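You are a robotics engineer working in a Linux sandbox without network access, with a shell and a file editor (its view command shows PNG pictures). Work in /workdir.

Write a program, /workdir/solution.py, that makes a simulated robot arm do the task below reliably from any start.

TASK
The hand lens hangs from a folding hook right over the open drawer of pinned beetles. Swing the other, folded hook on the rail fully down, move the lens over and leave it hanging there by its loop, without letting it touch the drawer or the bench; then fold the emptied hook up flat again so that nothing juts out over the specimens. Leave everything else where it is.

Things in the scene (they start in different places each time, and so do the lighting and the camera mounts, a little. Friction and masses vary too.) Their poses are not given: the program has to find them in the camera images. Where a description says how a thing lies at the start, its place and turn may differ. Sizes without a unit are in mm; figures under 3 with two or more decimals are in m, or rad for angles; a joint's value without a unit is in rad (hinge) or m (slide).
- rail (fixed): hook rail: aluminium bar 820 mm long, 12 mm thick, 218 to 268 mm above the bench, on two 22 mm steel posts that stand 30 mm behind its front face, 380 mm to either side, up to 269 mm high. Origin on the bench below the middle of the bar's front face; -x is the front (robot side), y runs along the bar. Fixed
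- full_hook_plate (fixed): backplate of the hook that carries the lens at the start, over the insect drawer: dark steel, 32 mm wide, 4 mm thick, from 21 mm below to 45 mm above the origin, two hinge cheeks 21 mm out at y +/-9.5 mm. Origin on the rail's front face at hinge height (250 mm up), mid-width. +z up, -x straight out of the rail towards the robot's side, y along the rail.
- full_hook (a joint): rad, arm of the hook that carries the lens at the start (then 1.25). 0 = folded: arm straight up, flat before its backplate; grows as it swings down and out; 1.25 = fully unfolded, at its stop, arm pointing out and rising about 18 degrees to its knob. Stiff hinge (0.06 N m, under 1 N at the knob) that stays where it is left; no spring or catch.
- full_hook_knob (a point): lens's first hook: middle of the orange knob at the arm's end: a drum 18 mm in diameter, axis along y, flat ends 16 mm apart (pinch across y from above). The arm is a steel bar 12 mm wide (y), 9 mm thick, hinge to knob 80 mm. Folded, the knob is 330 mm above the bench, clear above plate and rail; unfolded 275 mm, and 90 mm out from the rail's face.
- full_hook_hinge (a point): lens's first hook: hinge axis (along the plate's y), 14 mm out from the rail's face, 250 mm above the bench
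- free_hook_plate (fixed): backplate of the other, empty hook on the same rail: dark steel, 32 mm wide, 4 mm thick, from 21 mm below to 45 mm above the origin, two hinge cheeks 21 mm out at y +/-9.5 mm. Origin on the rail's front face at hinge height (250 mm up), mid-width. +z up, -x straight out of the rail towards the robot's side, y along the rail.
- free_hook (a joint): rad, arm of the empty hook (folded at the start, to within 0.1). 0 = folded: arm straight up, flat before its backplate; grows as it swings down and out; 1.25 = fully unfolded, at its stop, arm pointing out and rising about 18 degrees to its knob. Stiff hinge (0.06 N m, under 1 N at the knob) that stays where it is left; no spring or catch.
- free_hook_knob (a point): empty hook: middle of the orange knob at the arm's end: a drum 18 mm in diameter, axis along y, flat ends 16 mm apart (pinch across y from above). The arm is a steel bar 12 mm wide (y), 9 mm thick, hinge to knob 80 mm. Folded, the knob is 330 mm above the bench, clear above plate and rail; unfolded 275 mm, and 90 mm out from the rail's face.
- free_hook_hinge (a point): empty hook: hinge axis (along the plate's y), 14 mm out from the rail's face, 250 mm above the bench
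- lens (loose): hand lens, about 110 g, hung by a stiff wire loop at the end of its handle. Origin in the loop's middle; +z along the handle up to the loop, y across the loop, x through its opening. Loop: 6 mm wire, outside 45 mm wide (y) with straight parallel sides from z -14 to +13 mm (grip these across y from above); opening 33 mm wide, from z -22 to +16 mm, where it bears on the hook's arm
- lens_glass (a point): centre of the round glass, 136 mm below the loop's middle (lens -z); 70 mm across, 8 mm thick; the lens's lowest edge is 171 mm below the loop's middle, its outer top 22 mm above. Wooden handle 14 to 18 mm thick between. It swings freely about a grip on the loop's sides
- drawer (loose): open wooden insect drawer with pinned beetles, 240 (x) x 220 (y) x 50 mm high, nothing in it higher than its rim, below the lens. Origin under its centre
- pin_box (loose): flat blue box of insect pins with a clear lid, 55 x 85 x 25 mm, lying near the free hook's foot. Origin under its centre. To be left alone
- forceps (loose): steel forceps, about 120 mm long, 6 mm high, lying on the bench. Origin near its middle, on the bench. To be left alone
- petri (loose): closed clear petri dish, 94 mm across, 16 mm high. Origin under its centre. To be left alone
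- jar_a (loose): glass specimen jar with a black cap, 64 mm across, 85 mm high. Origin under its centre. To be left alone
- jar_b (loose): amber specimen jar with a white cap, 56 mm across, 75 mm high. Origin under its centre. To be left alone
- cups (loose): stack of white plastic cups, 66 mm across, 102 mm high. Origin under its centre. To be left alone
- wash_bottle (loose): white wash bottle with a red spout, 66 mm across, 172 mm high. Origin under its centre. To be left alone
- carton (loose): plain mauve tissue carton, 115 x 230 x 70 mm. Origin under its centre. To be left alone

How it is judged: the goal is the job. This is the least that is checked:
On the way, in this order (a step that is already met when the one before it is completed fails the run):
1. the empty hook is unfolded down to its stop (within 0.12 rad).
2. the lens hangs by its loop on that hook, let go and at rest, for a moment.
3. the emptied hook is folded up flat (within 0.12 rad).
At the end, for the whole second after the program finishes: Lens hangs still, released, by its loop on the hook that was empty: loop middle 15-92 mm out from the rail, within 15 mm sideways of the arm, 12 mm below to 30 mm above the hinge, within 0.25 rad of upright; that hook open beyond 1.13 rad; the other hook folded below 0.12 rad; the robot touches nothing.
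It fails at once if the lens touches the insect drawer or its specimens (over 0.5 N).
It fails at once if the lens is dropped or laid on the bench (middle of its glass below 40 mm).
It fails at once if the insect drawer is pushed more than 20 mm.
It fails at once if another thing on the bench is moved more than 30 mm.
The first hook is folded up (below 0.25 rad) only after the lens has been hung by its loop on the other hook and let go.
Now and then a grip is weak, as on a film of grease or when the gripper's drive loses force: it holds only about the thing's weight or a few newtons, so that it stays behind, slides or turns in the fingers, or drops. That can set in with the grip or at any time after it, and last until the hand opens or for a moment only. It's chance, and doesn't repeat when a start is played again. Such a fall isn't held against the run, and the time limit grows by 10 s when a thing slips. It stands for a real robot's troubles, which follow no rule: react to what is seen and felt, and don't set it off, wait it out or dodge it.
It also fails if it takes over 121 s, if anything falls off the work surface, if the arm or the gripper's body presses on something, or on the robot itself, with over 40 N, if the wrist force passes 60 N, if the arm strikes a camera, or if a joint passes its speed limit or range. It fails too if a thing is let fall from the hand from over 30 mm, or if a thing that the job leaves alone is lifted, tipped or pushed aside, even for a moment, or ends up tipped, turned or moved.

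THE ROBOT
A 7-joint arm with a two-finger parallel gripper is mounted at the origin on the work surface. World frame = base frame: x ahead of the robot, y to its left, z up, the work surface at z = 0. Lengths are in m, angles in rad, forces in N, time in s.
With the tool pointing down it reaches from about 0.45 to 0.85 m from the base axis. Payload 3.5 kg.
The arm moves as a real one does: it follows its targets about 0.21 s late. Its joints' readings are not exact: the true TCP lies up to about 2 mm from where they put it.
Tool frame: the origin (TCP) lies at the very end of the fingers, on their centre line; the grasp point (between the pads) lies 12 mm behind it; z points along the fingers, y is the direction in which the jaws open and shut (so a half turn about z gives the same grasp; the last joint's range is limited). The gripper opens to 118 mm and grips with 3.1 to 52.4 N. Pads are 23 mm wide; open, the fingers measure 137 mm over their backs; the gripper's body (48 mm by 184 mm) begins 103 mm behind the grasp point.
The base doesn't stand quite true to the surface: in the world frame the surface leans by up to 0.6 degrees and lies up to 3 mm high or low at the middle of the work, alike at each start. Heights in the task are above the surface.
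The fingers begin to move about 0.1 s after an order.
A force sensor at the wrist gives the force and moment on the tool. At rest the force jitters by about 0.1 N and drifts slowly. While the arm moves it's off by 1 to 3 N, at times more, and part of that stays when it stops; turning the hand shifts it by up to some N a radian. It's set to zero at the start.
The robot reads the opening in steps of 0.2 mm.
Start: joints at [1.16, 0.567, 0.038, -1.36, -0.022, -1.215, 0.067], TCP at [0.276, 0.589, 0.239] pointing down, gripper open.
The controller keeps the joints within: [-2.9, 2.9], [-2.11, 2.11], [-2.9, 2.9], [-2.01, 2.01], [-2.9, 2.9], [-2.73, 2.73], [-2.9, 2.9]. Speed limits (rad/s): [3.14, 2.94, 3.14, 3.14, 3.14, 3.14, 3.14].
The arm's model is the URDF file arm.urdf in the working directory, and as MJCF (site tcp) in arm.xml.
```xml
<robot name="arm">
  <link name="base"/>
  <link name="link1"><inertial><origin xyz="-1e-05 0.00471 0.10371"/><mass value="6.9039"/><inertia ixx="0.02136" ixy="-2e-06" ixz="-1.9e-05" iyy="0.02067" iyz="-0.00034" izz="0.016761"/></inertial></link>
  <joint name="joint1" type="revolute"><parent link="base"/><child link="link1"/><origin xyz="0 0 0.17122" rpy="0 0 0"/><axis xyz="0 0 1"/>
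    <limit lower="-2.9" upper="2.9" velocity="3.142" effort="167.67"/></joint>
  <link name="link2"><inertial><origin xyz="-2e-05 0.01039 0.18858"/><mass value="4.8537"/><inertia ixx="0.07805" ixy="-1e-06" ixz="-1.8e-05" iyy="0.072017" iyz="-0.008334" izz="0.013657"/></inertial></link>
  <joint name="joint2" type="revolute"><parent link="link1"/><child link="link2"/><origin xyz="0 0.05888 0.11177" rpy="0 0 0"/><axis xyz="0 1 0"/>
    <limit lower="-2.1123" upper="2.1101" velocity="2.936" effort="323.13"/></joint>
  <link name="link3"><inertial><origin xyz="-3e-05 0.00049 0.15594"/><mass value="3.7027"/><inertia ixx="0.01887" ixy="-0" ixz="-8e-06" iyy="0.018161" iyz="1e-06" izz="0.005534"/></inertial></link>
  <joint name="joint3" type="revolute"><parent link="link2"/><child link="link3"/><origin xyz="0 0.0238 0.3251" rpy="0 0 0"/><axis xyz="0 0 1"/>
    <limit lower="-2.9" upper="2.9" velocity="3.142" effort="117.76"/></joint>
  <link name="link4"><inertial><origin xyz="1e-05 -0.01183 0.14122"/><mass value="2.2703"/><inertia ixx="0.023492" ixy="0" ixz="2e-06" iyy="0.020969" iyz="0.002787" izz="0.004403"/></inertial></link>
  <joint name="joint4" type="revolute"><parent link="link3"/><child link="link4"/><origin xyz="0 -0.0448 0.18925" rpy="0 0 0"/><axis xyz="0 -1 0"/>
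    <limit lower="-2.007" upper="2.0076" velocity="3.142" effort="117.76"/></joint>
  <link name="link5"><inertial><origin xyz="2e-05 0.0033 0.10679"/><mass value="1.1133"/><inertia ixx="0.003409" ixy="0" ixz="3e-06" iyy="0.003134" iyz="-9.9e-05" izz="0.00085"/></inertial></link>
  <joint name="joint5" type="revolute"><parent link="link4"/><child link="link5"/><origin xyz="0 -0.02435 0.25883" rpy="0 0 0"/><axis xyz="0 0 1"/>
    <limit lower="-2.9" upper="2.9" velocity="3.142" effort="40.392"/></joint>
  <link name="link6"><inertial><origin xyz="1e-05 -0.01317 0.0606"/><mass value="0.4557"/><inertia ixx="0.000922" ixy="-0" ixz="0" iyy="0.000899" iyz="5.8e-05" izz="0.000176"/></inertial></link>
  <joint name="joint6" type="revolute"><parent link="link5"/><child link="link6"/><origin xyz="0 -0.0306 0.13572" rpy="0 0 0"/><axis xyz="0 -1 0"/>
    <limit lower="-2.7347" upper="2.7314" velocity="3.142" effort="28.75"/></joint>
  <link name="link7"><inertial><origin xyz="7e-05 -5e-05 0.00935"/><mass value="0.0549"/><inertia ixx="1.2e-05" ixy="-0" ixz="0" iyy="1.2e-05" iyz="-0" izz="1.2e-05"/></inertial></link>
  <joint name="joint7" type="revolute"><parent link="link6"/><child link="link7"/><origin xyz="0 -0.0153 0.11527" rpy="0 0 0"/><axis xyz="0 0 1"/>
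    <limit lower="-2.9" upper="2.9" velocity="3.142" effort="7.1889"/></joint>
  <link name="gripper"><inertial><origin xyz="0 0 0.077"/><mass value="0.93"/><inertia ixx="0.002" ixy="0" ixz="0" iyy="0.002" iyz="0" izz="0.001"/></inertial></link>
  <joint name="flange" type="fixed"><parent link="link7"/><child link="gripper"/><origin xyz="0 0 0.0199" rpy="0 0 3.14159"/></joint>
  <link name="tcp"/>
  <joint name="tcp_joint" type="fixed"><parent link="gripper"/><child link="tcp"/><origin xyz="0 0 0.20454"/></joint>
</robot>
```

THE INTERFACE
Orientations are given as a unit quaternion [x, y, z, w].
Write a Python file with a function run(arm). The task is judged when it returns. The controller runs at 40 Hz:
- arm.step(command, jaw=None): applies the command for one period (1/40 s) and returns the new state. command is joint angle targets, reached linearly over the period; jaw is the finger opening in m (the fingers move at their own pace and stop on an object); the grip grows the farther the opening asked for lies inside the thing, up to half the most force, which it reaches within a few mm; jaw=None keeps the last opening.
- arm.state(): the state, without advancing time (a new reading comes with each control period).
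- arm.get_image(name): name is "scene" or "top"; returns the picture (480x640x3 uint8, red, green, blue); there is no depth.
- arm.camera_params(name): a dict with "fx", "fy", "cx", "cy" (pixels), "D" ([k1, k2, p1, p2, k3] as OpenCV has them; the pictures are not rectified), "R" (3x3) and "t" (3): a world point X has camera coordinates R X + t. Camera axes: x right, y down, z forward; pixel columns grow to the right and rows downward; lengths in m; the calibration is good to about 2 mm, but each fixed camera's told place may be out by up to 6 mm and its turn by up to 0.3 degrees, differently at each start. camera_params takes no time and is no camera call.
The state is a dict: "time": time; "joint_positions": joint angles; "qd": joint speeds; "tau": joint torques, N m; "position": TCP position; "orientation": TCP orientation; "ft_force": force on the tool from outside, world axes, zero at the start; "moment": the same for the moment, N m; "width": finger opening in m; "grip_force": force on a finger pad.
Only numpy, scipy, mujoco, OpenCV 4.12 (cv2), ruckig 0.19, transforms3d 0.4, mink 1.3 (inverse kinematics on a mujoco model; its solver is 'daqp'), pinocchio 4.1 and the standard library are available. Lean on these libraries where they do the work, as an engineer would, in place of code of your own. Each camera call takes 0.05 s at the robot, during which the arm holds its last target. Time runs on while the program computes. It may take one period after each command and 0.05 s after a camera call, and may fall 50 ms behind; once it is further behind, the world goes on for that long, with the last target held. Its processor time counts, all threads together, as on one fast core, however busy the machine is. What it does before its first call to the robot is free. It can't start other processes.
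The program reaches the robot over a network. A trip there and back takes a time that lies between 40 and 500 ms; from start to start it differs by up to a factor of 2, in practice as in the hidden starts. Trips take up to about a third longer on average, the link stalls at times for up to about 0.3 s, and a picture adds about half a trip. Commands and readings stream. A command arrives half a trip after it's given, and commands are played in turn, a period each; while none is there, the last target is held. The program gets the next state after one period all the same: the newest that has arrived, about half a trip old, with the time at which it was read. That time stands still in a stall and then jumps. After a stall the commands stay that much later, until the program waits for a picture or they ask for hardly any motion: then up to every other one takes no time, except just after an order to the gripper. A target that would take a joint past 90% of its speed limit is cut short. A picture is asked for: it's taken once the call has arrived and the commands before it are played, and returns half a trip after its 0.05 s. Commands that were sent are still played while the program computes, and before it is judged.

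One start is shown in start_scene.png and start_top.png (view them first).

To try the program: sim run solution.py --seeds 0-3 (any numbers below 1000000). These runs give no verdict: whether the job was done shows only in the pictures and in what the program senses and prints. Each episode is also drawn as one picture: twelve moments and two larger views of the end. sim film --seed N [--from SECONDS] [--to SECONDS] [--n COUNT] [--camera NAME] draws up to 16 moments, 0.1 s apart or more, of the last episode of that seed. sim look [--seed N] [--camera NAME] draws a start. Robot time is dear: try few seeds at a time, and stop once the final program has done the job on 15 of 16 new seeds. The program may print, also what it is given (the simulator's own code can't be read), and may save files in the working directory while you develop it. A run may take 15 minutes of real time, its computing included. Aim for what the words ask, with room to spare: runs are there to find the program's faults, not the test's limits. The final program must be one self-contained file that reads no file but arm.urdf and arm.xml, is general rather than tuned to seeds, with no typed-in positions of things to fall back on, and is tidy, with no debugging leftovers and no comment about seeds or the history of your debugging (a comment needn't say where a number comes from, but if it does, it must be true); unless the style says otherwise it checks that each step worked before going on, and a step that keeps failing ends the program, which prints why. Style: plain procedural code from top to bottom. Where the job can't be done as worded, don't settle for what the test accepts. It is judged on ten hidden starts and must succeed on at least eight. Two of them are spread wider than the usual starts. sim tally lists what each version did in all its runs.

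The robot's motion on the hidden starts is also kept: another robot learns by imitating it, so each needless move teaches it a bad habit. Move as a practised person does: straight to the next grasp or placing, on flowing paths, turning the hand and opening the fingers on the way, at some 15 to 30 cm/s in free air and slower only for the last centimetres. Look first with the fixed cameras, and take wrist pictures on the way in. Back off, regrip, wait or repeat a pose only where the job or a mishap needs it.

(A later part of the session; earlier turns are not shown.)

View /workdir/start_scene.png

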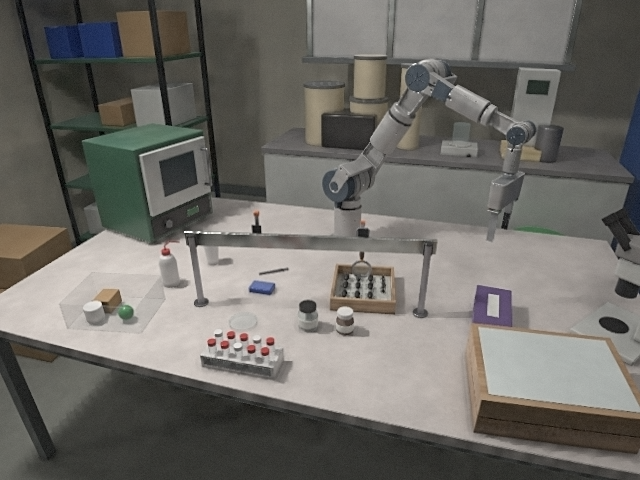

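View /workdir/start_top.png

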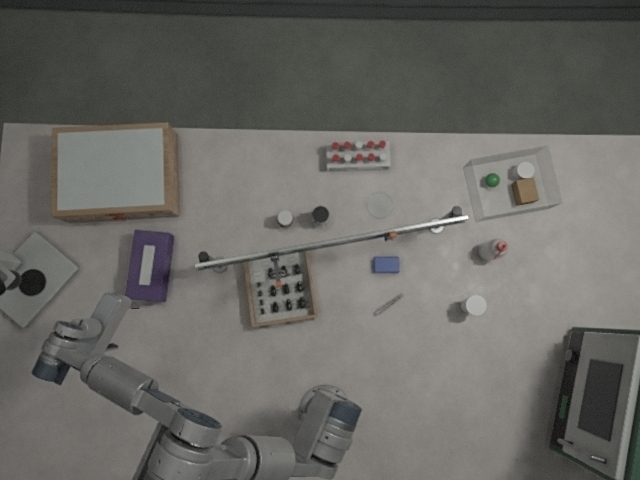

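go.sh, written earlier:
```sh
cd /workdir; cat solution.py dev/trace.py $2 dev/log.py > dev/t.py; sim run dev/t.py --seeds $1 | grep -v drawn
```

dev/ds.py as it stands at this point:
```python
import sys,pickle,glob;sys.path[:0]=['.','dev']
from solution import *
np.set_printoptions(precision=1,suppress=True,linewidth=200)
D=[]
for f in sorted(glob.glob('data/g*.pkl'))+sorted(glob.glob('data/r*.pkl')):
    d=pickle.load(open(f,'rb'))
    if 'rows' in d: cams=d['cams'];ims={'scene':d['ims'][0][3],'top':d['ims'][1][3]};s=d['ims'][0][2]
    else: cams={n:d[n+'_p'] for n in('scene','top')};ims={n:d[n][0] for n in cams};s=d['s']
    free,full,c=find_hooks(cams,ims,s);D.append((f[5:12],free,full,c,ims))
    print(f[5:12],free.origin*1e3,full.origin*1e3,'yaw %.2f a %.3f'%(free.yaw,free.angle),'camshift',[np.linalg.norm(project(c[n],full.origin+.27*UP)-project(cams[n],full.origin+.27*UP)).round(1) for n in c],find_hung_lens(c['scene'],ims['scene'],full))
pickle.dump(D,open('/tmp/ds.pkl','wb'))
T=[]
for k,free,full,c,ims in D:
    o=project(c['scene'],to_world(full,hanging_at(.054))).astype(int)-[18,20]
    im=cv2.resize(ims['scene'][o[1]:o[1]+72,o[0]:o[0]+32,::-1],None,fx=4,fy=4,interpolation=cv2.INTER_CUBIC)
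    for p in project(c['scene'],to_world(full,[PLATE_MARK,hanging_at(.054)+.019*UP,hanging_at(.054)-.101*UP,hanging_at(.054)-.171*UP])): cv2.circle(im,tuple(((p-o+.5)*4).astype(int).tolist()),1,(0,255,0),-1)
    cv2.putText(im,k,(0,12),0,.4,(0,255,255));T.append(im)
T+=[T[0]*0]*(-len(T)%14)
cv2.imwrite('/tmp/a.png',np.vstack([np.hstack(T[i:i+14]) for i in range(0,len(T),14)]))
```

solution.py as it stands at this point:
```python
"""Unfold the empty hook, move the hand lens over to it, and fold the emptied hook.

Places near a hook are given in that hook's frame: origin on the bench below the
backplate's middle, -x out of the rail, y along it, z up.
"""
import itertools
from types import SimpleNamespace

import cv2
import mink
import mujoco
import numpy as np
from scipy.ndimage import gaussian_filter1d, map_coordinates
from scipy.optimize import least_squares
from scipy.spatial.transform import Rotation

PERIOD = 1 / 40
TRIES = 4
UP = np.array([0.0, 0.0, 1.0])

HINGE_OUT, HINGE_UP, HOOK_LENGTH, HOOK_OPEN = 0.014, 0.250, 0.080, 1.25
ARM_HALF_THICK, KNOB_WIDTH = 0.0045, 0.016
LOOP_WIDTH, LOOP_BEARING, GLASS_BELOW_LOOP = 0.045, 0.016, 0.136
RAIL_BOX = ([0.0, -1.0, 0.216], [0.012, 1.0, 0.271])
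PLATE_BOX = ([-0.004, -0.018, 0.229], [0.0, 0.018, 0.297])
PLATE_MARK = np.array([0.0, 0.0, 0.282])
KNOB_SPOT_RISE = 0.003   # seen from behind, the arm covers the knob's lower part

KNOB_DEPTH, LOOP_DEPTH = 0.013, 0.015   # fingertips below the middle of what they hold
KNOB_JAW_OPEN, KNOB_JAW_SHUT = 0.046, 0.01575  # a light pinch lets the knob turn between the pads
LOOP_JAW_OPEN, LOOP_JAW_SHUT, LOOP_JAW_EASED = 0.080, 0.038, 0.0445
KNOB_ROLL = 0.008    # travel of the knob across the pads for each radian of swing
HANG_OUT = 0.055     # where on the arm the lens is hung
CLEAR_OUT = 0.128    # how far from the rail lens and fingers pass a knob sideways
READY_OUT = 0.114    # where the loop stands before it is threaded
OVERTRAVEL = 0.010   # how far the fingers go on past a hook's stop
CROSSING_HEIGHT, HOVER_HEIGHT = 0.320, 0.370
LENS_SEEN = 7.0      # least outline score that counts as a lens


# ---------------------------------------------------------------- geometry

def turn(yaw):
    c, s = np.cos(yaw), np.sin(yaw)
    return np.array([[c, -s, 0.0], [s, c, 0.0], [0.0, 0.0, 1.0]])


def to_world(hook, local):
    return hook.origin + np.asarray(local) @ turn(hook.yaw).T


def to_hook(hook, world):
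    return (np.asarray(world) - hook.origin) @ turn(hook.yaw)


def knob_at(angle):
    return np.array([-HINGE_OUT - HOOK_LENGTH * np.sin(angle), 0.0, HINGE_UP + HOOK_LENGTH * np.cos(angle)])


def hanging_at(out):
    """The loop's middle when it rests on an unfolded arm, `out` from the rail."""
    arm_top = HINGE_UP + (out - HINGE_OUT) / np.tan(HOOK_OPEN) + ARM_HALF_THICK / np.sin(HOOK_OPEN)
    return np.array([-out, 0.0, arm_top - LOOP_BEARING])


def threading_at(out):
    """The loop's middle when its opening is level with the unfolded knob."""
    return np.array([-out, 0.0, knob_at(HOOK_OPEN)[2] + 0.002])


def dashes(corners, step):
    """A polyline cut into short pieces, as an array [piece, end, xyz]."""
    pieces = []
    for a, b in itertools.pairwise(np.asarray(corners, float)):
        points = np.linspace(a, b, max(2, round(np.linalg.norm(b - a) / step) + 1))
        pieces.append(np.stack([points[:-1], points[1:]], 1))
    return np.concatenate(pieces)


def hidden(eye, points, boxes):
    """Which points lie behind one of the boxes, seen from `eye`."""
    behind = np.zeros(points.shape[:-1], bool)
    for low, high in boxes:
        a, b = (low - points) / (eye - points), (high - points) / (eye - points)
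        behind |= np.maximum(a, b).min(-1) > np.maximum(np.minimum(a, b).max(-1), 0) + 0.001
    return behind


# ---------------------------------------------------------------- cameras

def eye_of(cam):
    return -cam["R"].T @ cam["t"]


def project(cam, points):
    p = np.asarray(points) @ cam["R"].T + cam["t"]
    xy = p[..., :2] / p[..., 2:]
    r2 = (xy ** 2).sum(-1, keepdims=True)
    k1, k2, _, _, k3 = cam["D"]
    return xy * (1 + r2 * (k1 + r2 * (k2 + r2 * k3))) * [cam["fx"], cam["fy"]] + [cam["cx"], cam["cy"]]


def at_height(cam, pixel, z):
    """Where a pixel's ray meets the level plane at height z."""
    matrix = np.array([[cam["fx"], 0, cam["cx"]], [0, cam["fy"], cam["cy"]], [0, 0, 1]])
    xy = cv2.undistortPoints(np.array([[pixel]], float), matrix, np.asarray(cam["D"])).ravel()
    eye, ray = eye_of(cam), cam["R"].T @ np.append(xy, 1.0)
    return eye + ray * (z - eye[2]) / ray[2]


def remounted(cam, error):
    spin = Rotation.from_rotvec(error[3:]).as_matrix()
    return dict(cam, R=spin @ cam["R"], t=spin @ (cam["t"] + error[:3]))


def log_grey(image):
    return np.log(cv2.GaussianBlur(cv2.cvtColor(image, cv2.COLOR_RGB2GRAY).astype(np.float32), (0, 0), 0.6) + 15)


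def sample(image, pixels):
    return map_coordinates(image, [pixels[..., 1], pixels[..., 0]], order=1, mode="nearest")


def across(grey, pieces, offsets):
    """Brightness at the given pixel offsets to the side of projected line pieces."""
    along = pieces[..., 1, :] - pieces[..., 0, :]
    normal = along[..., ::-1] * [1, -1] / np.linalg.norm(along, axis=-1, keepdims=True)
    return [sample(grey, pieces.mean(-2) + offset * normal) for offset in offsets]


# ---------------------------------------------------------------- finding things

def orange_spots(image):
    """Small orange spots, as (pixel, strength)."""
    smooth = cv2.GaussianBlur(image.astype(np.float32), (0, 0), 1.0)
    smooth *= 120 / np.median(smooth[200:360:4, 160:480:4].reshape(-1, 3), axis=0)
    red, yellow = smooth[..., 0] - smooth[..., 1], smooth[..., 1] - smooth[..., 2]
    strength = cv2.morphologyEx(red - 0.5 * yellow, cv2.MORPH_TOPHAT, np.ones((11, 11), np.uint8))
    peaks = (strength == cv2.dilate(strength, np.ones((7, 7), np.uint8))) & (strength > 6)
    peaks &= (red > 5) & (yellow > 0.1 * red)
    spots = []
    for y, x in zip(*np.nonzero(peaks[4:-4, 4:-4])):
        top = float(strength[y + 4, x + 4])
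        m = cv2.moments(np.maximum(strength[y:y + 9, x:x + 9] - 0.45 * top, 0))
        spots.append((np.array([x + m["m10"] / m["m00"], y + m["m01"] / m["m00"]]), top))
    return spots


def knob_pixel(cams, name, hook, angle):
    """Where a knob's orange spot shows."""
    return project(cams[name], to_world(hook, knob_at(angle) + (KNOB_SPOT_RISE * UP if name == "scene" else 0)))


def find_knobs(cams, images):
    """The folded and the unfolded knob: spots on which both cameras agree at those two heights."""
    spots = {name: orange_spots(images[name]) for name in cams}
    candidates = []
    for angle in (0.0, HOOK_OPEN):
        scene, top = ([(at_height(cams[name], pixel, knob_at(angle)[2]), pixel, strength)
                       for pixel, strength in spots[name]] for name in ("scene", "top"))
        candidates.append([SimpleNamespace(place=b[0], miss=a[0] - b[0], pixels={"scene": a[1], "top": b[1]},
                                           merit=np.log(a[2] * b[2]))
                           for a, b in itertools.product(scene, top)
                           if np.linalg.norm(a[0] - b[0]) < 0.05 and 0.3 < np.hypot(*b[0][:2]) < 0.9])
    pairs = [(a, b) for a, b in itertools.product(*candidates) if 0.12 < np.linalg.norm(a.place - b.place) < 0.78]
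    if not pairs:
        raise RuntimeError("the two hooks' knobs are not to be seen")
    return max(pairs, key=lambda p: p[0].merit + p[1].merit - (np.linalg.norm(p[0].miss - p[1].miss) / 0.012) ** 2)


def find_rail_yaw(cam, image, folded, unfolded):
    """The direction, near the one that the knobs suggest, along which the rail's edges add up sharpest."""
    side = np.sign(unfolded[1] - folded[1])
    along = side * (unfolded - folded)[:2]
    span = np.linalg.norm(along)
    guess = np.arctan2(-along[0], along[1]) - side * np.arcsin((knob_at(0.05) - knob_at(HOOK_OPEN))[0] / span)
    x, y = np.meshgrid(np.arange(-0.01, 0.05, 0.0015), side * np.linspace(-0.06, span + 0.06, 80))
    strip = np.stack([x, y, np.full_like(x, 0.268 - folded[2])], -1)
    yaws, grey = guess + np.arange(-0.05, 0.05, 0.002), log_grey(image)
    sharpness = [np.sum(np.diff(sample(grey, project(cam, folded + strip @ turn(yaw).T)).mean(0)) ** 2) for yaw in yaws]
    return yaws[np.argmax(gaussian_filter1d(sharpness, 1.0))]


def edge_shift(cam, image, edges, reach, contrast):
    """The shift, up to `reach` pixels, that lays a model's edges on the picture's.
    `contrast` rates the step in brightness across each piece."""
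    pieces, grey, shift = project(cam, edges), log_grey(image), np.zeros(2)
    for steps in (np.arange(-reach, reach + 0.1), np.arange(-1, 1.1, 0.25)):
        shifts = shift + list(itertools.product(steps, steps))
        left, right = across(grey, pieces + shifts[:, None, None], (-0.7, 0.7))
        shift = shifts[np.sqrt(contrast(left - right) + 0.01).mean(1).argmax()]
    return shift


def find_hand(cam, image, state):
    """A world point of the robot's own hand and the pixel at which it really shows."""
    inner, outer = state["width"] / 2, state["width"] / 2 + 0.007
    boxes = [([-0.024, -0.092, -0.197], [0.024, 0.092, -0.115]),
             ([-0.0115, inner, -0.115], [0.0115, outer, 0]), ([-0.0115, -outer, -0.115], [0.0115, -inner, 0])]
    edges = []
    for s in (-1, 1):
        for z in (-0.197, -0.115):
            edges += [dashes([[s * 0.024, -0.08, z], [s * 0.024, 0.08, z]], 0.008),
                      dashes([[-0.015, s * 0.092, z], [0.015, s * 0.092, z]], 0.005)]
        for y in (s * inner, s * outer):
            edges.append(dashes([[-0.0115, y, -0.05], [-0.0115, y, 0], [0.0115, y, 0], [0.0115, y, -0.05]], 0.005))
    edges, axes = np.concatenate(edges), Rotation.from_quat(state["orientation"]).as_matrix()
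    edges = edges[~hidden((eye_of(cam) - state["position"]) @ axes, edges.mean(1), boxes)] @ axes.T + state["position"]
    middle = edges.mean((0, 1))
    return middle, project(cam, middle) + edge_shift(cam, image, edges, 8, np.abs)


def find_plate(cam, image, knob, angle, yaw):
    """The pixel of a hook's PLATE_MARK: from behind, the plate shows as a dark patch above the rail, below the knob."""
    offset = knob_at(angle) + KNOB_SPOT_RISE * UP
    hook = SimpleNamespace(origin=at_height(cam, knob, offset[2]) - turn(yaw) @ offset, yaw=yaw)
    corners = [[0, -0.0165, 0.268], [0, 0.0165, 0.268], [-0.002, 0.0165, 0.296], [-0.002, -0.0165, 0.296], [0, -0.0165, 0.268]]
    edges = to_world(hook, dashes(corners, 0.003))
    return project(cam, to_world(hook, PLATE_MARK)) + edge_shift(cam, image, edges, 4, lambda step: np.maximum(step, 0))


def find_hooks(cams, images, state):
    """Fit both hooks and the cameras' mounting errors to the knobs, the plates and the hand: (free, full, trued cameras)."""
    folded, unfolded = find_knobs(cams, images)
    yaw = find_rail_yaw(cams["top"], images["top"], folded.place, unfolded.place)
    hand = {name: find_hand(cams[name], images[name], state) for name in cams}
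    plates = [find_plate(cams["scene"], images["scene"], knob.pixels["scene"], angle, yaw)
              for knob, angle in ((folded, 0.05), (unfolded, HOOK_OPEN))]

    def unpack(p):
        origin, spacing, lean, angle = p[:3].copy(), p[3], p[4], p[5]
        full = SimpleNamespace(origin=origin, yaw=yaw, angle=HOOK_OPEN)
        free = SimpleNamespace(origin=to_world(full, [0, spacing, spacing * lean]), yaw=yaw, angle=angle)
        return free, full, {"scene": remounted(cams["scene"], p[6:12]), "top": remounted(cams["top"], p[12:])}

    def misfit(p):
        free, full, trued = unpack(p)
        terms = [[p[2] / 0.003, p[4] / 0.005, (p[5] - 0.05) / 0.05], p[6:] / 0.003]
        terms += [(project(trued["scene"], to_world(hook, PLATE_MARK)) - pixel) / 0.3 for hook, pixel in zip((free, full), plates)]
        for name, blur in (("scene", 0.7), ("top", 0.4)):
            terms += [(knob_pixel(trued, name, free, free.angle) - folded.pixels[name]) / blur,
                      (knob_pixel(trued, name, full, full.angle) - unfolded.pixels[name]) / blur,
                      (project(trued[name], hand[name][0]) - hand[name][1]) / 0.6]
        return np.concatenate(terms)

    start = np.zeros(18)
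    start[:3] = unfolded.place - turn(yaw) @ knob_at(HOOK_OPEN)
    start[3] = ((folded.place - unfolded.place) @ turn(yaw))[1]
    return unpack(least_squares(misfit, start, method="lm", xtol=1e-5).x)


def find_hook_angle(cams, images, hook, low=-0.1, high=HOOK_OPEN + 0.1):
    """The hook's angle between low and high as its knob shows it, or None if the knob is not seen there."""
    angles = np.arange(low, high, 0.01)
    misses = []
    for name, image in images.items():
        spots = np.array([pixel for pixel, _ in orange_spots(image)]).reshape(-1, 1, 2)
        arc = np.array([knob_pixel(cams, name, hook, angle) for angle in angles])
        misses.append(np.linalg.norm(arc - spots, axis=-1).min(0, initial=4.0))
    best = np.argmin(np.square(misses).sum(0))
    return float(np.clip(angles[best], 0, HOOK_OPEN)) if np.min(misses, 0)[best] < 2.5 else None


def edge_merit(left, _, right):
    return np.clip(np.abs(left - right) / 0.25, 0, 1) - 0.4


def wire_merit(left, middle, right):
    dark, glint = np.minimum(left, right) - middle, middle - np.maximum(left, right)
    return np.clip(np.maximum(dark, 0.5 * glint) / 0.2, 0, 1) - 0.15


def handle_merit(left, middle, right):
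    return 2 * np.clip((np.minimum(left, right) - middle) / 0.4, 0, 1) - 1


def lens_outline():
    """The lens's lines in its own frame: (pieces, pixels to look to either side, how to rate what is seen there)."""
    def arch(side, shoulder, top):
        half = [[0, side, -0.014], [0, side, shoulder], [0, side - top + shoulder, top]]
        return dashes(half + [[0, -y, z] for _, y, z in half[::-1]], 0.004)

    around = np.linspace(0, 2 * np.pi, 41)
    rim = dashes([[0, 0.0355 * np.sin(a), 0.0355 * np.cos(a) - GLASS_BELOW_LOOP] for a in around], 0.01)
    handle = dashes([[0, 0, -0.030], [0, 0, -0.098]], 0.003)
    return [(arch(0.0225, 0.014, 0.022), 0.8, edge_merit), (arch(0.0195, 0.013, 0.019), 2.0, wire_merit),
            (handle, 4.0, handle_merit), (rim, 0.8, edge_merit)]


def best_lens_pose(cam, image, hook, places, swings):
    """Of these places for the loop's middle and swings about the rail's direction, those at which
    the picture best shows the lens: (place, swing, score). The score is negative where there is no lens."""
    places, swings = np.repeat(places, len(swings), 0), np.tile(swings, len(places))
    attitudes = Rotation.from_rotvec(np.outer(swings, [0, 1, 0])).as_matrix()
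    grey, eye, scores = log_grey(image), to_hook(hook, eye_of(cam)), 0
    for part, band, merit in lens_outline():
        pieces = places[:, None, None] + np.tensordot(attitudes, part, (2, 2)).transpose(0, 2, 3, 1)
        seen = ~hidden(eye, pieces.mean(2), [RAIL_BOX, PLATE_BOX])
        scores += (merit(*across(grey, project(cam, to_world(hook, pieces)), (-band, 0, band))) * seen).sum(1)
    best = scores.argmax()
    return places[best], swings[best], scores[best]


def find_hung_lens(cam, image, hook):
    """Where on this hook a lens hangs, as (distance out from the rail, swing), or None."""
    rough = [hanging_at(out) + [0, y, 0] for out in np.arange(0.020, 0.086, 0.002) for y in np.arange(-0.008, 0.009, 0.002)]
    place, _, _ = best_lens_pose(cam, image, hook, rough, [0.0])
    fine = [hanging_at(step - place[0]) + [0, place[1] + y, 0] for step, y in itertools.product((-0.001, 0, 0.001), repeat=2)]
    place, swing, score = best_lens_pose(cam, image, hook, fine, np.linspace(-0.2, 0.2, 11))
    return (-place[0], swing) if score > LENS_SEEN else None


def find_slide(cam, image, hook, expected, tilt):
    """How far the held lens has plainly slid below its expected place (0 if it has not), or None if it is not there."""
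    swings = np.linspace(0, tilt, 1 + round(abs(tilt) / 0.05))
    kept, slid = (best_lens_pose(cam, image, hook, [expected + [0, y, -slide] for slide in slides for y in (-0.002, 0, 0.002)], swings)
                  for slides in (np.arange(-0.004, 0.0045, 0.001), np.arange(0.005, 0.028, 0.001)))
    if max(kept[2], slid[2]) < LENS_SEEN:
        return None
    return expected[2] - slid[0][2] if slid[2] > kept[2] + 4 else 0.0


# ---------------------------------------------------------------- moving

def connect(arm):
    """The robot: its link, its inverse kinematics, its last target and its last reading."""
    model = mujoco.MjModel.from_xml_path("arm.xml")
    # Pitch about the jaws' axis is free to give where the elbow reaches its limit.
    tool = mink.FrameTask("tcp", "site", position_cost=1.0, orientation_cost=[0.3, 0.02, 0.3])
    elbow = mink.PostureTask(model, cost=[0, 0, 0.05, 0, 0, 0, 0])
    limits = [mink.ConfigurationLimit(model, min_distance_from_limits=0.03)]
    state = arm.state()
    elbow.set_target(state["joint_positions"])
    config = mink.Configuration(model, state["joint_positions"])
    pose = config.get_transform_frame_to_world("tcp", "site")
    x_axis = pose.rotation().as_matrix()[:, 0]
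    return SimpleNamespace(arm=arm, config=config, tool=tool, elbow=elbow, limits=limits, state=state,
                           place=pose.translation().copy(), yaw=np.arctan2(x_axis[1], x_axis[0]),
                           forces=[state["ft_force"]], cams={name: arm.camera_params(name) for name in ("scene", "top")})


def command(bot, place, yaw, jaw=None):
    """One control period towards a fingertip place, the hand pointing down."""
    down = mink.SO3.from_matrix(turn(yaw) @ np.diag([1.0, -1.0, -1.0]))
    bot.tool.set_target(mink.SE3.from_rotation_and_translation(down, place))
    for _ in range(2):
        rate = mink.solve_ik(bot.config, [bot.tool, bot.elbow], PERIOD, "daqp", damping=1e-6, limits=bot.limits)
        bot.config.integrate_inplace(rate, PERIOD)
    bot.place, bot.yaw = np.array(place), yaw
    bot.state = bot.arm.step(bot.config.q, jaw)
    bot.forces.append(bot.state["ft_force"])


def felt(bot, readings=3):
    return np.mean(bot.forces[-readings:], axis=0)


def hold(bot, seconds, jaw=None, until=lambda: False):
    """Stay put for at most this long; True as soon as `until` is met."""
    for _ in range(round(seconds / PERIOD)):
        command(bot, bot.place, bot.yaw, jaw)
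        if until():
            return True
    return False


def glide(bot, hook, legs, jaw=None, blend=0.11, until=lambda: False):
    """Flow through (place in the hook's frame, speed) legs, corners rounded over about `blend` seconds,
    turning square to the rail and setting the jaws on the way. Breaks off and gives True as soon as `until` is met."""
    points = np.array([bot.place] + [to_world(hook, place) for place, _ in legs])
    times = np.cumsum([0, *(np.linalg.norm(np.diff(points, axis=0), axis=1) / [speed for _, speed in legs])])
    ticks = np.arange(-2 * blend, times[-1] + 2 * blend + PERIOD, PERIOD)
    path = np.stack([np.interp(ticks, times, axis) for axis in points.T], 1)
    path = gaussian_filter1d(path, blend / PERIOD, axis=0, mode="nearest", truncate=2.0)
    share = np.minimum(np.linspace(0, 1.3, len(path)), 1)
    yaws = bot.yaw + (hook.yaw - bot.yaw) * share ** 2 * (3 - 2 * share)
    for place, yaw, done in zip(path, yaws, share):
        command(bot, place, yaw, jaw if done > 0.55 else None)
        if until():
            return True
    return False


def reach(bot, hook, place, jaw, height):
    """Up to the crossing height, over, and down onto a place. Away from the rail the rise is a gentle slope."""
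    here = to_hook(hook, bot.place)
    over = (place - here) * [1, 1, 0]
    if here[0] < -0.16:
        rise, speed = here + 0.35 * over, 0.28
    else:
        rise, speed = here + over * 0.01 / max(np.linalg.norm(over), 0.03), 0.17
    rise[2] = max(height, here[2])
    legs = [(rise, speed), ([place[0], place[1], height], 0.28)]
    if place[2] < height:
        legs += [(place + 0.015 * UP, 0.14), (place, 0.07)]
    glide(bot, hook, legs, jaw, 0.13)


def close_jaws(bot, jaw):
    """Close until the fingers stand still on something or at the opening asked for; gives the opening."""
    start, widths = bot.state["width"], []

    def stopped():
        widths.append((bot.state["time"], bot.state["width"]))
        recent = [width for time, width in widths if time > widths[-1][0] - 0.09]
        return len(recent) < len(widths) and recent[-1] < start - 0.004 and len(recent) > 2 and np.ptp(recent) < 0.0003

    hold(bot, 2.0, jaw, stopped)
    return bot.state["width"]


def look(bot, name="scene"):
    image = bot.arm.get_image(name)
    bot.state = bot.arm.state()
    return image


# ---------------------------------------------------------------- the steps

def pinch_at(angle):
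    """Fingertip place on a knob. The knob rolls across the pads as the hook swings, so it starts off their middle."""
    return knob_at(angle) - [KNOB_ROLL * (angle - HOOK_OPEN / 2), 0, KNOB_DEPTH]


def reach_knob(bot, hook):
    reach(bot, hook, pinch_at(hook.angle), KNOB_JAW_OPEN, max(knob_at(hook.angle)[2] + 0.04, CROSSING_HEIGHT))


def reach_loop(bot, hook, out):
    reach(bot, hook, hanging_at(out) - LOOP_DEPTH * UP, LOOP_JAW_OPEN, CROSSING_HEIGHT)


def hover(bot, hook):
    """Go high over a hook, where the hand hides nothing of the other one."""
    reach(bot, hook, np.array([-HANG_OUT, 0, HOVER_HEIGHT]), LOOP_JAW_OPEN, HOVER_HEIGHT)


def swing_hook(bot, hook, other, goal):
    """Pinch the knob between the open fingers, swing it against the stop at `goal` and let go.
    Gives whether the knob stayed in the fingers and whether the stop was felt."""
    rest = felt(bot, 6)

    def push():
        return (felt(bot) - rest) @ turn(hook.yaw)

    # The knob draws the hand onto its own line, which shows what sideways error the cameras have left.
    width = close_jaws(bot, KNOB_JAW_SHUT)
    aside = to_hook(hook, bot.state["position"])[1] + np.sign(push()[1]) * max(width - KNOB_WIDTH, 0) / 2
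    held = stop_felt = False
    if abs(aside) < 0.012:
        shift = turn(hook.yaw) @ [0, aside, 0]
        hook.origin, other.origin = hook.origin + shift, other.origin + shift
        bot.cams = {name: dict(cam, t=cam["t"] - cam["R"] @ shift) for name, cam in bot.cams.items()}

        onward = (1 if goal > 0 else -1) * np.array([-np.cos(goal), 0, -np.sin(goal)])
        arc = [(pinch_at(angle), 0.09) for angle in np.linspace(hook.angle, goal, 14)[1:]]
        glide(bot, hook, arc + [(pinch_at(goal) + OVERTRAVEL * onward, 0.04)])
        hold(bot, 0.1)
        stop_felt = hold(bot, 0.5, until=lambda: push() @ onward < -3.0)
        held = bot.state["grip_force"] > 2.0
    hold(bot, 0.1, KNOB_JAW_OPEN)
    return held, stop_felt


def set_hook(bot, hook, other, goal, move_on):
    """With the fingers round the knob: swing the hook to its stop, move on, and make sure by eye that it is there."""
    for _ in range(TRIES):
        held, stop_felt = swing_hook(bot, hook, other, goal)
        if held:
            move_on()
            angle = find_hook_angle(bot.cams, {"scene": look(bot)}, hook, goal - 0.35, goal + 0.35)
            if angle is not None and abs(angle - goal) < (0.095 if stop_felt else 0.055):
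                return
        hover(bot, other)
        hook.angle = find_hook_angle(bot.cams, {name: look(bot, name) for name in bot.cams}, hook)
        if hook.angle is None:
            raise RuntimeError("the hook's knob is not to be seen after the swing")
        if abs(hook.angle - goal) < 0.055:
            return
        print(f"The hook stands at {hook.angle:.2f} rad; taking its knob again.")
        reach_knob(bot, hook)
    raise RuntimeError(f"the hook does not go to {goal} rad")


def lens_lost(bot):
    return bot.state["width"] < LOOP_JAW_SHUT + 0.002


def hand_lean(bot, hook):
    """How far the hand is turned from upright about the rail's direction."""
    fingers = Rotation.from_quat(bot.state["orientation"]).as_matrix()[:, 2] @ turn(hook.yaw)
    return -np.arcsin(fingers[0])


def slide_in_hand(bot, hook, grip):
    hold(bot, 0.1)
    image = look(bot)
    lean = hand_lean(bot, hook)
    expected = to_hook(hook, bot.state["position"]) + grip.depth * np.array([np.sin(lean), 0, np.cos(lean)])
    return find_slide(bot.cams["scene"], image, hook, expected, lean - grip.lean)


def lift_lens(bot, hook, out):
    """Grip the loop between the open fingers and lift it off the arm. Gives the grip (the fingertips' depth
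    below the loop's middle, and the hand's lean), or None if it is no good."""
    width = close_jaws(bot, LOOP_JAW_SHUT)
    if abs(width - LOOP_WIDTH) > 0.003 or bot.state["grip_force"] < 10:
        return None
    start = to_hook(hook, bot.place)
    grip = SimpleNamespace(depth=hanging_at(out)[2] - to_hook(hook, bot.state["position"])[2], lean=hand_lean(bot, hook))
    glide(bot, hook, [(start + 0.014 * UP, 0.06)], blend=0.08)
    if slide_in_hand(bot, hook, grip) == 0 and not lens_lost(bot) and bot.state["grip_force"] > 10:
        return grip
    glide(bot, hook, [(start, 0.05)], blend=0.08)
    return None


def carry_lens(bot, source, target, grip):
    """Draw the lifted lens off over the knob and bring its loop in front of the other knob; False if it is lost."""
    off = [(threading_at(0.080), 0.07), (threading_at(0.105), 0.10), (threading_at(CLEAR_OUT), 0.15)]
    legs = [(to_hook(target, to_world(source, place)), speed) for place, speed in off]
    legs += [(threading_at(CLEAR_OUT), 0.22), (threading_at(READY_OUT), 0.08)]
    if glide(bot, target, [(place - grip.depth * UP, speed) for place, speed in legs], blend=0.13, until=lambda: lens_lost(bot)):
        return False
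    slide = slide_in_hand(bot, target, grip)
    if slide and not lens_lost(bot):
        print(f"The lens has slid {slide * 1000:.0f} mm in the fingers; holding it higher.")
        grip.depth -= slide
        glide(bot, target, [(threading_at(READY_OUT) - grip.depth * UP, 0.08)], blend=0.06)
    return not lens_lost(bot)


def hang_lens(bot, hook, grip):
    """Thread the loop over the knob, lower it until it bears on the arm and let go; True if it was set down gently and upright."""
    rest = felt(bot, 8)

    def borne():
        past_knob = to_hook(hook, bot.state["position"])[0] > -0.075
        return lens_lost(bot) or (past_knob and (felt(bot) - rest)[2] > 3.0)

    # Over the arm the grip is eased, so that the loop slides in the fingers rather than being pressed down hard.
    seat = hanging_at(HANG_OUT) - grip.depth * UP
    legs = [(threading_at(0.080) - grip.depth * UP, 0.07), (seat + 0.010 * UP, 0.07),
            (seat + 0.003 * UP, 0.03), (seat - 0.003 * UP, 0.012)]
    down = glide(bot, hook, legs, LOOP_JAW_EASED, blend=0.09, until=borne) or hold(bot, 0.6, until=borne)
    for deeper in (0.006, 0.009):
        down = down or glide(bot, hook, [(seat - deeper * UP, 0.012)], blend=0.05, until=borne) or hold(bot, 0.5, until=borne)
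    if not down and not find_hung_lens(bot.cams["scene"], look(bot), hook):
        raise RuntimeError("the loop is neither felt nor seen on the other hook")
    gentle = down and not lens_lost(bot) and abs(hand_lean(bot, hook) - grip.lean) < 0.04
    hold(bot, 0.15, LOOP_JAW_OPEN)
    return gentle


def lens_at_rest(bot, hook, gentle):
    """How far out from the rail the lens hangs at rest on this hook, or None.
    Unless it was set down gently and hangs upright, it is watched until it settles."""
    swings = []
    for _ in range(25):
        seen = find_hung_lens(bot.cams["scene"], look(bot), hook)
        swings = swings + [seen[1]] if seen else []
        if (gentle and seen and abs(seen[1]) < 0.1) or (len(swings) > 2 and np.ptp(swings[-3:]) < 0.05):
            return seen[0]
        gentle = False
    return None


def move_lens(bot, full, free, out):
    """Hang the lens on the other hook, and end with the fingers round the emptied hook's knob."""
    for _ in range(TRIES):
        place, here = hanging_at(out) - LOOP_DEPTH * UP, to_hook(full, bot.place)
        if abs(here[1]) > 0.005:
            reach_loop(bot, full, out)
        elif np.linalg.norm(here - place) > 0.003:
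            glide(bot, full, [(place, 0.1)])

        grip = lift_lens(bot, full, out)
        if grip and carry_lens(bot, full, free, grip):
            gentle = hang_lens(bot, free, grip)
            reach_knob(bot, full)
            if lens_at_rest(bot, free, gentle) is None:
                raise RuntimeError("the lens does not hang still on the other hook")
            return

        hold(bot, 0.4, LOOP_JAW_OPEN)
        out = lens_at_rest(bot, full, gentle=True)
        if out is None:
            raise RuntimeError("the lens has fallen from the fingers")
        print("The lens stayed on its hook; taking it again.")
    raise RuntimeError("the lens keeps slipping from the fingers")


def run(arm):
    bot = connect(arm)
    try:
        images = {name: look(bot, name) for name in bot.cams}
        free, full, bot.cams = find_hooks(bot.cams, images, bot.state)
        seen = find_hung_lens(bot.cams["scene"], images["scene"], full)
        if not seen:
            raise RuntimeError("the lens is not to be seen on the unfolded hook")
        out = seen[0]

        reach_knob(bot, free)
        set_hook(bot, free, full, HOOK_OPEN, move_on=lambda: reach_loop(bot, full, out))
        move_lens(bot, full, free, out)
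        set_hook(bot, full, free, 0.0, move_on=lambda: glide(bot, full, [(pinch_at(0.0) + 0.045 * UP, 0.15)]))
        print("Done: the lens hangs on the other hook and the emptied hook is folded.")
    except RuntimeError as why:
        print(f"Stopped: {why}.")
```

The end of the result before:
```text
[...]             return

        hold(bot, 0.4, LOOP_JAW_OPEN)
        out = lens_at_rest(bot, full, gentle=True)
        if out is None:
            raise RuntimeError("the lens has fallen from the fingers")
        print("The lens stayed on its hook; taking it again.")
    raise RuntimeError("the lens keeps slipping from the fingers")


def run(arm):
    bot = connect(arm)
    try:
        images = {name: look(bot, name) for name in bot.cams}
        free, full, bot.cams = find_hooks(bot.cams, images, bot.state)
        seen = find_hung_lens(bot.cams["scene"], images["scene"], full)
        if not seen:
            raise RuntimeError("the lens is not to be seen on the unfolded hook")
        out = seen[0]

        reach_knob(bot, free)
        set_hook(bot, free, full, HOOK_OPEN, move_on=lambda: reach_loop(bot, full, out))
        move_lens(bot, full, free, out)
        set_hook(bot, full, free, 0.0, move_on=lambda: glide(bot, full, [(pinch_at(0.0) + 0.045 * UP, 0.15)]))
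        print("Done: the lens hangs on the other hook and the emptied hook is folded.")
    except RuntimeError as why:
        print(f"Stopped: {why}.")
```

```bash
cd /workdir; python - <<'E'
s=open('solution.py').read()
def rep(a,b):
    global s
    assert s.count(a)==1,a
    s=s.replace(a,b)
a=s.index('    start, widths = bot.state');b=s.index('    hold(bot, 2.0, jaw, stopped)')
s=s[:a]+'''    widths = {}

    def stopped():
        state = bot.state
        widths[state["time"]] = state["width"]
        recent = list(widths.values())[-4:]
        return len(recent) == 4 and np.ptp(recent) < 0.0003 and (state["grip_force"] > 1 or state["width"] < jaw + 0.0005)

'''+s[b:]
rep('''def edge_shift(cam, image, edges, reach, contrast):
    """The shift, up to `reach` pixels''','''def edge_shift(cam, image, edges, limit, contrast):
    """The shift, up to `limit` pixels''')
rep('np.arange(-reach, reach + 0.1)','np.arange(-limit, limit + 0.1)')
rep('''    def misfit(p):
        free, full, trued = unpack(p)
''','''    def misfit(p):
        """Each unknown's and each pixel's departure, in units of how far it may be out."""
        free, full, trued = unpack(p)
''')
rep('''def slide_in_hand(bot, hook, grip):
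''','''def slide_in_hand(bot, hook, grip):
    """Look at the held lens: how far it has slid down in the fingers, or None if it is not seen there."""
''')
rep("0.01575  # a","0.01575   # a")
open('solution.py','w').write(s)
import sys,pickle;sys.path[:0]=['.']
from solution import *
D=pickle.load(open('/tmp/ds.pkl','rb'))
for n in('scene','top'):
    R=[]
    for k,free,full,c,ims in D:
        S=orange_spots(ims[n])
        for h in(free,full): R.append(min(S,key=lambda s:np.linalg.norm(s[0]-knob_pixel(c,n,h,h.angle)))[1])
    print(n,np.sort(R)[:6].round(1))
E
md5sum solution.py; sh dev/go.sh 200-207 > /tmp/o1.txt; cat /tmp/o1.txt | cut -c1-150
```

```text
scene [8.1 8.3 8.5 9.  9.4 9.7]
top [14.  18.2 18.9 19.1 19.1 19.2]
8a88059b032c4f9d0fd29d81e6608ace  solution.py
seed 200: ran (27.22 s, 0.09 s of it while the program computed)
  peaks (forces smoothed over 0.04 s; joint_speed as a share of its limit): {'wrist_N': 26.03, 'joint_speed': 0.19}
  printed:
      find_hooks ([ 0.573  -0.1605 -0.0003] yaw -0.127 a 0.050, [ 0.6171  0.1838 -0.0007] yaw -0.127 a 1.250, ) 
      find_hung_lens (0.0500, 0.0000) ([-0.05    0.      0.2507], 0.0000, 34.3673)
      close_jaws 0.0160 grip 10.4 F [ 0.9 20.7 12.9]
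      swing_hook (True, True) 
      find_hook_angle 1.2500 
      close_jaws 0.0442 grip 26.2 F [ 0.4  0.2 -0.2]
      find_slide 0.0000 (([-0.0501 -0.0005  0.2625], 0.0000, 30.6383), ([-0.0501 -0.0025  0.2555], 0.0000, 27.3614))
      find_slide 0.0000 (([-0.1143  0.0028  0.2812], 0.0000, 50.2868), ([-0.1143  0.0028  0.2722], 0.0000, 29.3275))
      hang_lens True grip 6.6 [ 0.0011 -0.0002 -0.0013]
      find_hung_lens (0.0560, 0.0000) ([-0.056  -0.001   0.2527], 0.0000, 54.6285)
      close_jaws 0.0160 grip 7.7 F [-0.   0.3  0.8]
      swing_hook (True, True) 
      find_hook_angle 0.0000 
    Done: the lens hangs on the other hook and the emptied hook is folded.
    LOG 165614
seed 201: ran (27.33 s, 0.2 s of it while the program computed)
  peaks (forces smoothed over 0.04 s; joint_speed as a share of its limit): {'wrist_N': 22.81, 'joint_speed': 0.19}
  printed:
      find_hooks ([ 0.5417 -0.1152 -0.0012] yaw 0.037 a 0.073, [ 0.531   0.1759 -0.0015] yaw 0.037 a 1.250, ) 
      find_hung_lens (0.0530, 0.0000) ([-0.053  -0.001   0.2517], 0.0000, 32.7667)
      close_jaws 0.0160 grip 9.1 F [-2.6 18.3 12.7]
      swing_hook (True, True) 
      find_hook_angle 1.2100 
      close_jaws 0.0442 grip 26.2 F [ 0.1  0.3 -0.2]
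      find_slide 0.0000 (([-0.0531  0.0015  0.2629], 0.0000, 32.6497), ([-0.0531 -0.0025  0.2599], 0.0000, 23.8219))
      find_slide 0.0000 (([-0.1143 -0.001   0.2782], 0.0000, 38.7528), ([-0.1143 -0.001   0.2722], 0.0000, 25.0064))
      hang_lens True grip 6.1 [ 0.0014  0.     -0.0011]
      find_hung_lens (0.0530, 0.0000) ([-0.053  -0.001   0.2517], 0.0000, 48.8516)
      close_jaws 0.0160 grip 7.5 F [ 0.8 -2.2  1.1]
      swing_hook (True, True) 
      find_hook_angle 0.0000 
    Done: the lens hangs on the other hook and the emptied hook is folded.
    LOG 151495
seed 202: ran (24.91 s, 0.12 s of it while the program computed)
  peaks (forces smoothed over 0.04 s; joint_speed as a share of its limit): {'wrist_N': 15.3, 'joint_speed': 0.2}
  printed:
      find_hooks ([ 0.4939  0.2198 -0.0011] yaw 0.070 a 0.068, [ 0.5142 -0.0671 -0.0002] yaw 0.070 a 1.250, ) 
      find_hung_lens (0.0530, 0.0000) ([-0.053   0.      0.2517], 0.0000, 36.0699)
      close_jaws 0.0160 grip 7.2 F [-1.3  6.1  3.9]
      swing_hook (True, True) 
      find_hook_angle 1.2100 
      close_jaws 0.0442 grip 26.2 F [0.6 0.4 0.1]
      find_slide 0.0000 (([-0.0534  0.0019  0.2647], 0.0000, 38.2692), ([-0.0534  0.0019  0.2577], 0.0000, 32.2089))
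      find_slide 0.0000 (([-0.1147 -0.0006  0.2802], 0.0000, 43.9895), ([-0.1147 -0.0026  0.2722], 0.0000, 19.7034))
      hang_lens True grip 6.1 [ 0.0013  0.0004 -0.0009]
      find_hung_lens (0.0540, 0.0000) ([-0.054  0.     0.252], 0.0000, 46.3063)
      close_jaws 0.0160 grip 8.3 F [ 0.1 -1.   0.2]
      swing_hook (True, True) 
      find_hook_angle 0.0100 
    Done: the lens hangs on the other hook and the emptied hook is folded.
    LOG 060326
seed 203: ran (26.87 s, 0.17 s of it while the program computed)
  peaks (forces smoothed over 0.04 s; joint_speed as a share of its limit): {'wrist_N': 24.84, 'joint_speed': 0.21}
  printed:
      find_hooks ([ 0.4633 -0.0884 -0.0008] yaw -0.104 a 0.021, [ 0.4973  0.2388 -0.0015] yaw -0.104 a 1.250, ) 
      find_hung_lens (0.0530, 0.0000) ([-0.053   0.      0.2517], 0.0000, 41.8092)
      close_jaws 0.0160 grip 9.6 F [ 0.4 19.6 10.2]
      swing_hook (True, True) 
      find_hook_angle 1.2500 
      close_jaws 0.0442 grip 26.2 F [-0.1  0.3 -0.3]
      find_slide 0.0000 (([-0.0531  0.0017  0.2638], 0.0000, 33.7706), ([-0.0531  0.0017  0.2548], 0.0000, 30.1112))
      find_slide 0.0000 (([-0.1125  0.0029  0.281 ], 0.1400, 36.9156), ([-0.1125 -0.0011  0.272 ], 0.1400, 22.5630))
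      hang_lens True grip 2.0 [ 0.0002 -0.0006 -0.0023]
      find_hung_lens (0.0530, 0.0400) ([-0.053   0.001   0.2517], 0.0400, 44.8030)
      close_jaws 0.0160 grip 7.5 F [-0.  0.  0.]
      swing_hook (True, True) 
      find_hook_angle 0.0000 
    Done: the lens hangs on the other hook and the emptied hook is folded.
    LOG 409026
seed 204: ran (25.9 s, 0.1 s of it while the program computed)
  peaks (forces smoothed over 0.04 s; joint_speed as a share of its limit): {'wrist_N': 20.44, 'joint_speed': 0.2}
  printed:
      find_hooks ([ 0.5371 -0.2218 -0.0014] yaw -0.112 a 0.008, [ 0.5684  0.0559 -0.0008] yaw -0.112 a 1.250, ) 
      find_hung_lens (0.0550, 0.0000) ([-0.055   0.      0.2524], 0.0000, 18.5944)
      close_jaws 0.0160 grip 8.1 F [ 0.7 16.1  7.5]
      swing_hook (True, True) 
      find_hook_angle 1.2400 
      close_jaws 0.0442 grip 26.2 F [ 0.4 -0.   0.4]
      find_slide 0.0000 (([-0.0553 -0.0003  0.2652], 0.0000, 27.8399), ([-0.0553 -0.0003  0.2562], 0.0000, 25.7286))
      find_slide 0.0000 (([-0.1143  0.0011  0.2772], 0.0000, 24.5319), ([-0.1143  0.0011  0.2722], 0.0000, 15.0077))
      hang_lens True grip 6.8 [ 0.0016 -0.0006 -0.0004]
      find_hung_lens (0.0550, 0.0000) ([-0.055  -0.002   0.2524], 0.0000, 27.1626)
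      close_jaws 0.0160 grip 7.8 F [0.2 3.  0.8]
      swing_hook (True, True) 
      find_hook_angle 0.0000 
    Done: the lens hangs on the other hook and the emptied hook is folded.
    LOG 057630
seed 205: ran (25.79 s, 0.12 s of it while the program computed)
  peaks (forces smoothed over 0.04 s; joint_speed as a share of its limit): {'wrist_N': 21.33, 'joint_speed': 0.21}
  printed:
      find_hooks ([ 0.4746 -0.0727 -0.0009] yaw -0.118 a 0.086, [ 0.5046  0.1809 -0.0011] yaw -0.118 a 1.250, ) 
      find_hung_lens (0.0570, 0.0000) ([-0.057 -0.001  0.253], 0.0000, 25.5447)
      close_jaws 0.0160 grip 7.6 F [ 0.6 15.2  5. ]
      swing_hook (True, True) 
      find_hook_angle 1.2400 
      close_jaws 0.0442 grip 26.2 F [-0.1 -0.3  0.4]
      find_slide 0.0000 (([-0.0572 -0.0003  0.2631], 0.0000, 23.1190), ([-0.0572 -0.0003  0.2611], 0.0000, 20.9753))
      find_slide 0.0000 (([-0.113   0.0029  0.281 ], 0.0560, 36.2946), ([-0.113   0.0029  0.272 ], 0.1119, 26.1501))
      hang_lens True grip 6.2 [ 0.001  -0.     -0.0017]
      find_hung_lens (0.0520, 0.0000) ([-0.052  -0.002   0.2514], 0.0000, 23.2138)
      close_jaws 0.0160 grip 7.9 F [0.5 1.5 0.4]
      swing_hook (True, True) 
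      find_hook_angle 0.0000 
    Done: the lens hangs on the other hook and the emptied hook is folded.
    LOG 485670
seed 206: ran (25.9 s, 0.2 s of it while the program computed)
  peaks (forces smoothed over 0.04 s; joint_speed as a share of its limit): {'wrist_N': 19.39, 'joint_speed': 0.18}
  printed:
      find_hooks ([ 0.5641  0.0539 -0.0014] yaw -0.070 a 0.081, [ 0.546  -0.2064 -0.001 ] yaw -0.070 a 1.250, ) 
      find_hung_lens (0.0530, 0.0000) ([-0.053   0.003   0.2517], 0.0000, 36.7836)
      close_jaws 0.0160 grip 8.0 F [-0.1  0.8  1. ]
      swing_hook (True, True) 
      find_hook_angle 1.2300 
      close_jaws 0.0442 grip 26.2 F [0.4 0.9 0.1]
      find_slide 0.0000 (([-0.0534 -0.0024  0.2638], 0.0000, 28.9333), ([-0.0534  0.0016  0.2568], 0.0000, 20.5120))
      find_slide 0.0000 (([-0.1144 -0.0001  0.2782], 0.0000, 42.0922), ([-0.1144 -0.0001  0.2722], 0.0000, 25.5659))
      hang_lens True grip 6.8 [ 0.0016  0.0006 -0.0005]
      find_hung_lens (0.0530, 0.0400) ([-0.053  -0.002   0.2517], 0.0400, 38.0571)
      close_jaws 0.0160 grip 7.4 F [ 0.8 -1.2 -0. ]
      swing_hook (True, True) 
      find_hook_angle 0.0000 
    Done: the lens hangs on the other hook and the emptied hook is folded.
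    LOG 454018
seed 207: ran (24.57 s, 0.13 s of it while the program computed)
  peaks (forces smoothed over 0.04 s; joint_speed as a share of its limit): {'wrist_N': 17.44, 'joint_speed': 0.19}
  printed:
      find_hooks ([ 0.5202  0.2265 -0.0013] yaw 0.033 a -0.001, [ 0.5297 -0.0567 -0.0002] yaw 0.033 a 1.250, ) 
      find_hung_lens (0.0570, 0.0000) ([-0.057 -0.003  0.253], 0.0000, 24.8642)
      close_jaws 0.0160 grip 7.2 F [-1.5 10.3  6. ]
      swing_hook (True, True) 
      find_hook_angle 1.2200 
      close_jaws 0.0440 grip 26.1 F [ 0.1 -0.1  0. ]
      find_slide 0.0000 (([-0.0574 -0.0002  0.264 ], 0.0000, 26.4275), ([-0.0574  0.0018  0.259 ], 0.0000, 23.8087))
      find_slide 0.0000 (([-0.1144 -0.0025  0.2753], 0.0000, 23.1569), ([-0.1144 -0.0025  0.2723], 0.0000, 19.2596))
      hang_lens True grip 5.5 [ 0.0017  0.001  -0.0003]
      find_hung_lens (0.0540, 0.0000) ([-0.054 -0.002  0.252], 0.0000, 29.5493)
      close_jaws 0.0160 grip 7.9 F [-1.1  3.7  1.3]
      swing_hook (True, True) 
      find_hook_angle 0.0000 
    Done: the lens hangs on the other hook and the emptied hook is folded.
    LOG 073230
8 run
```

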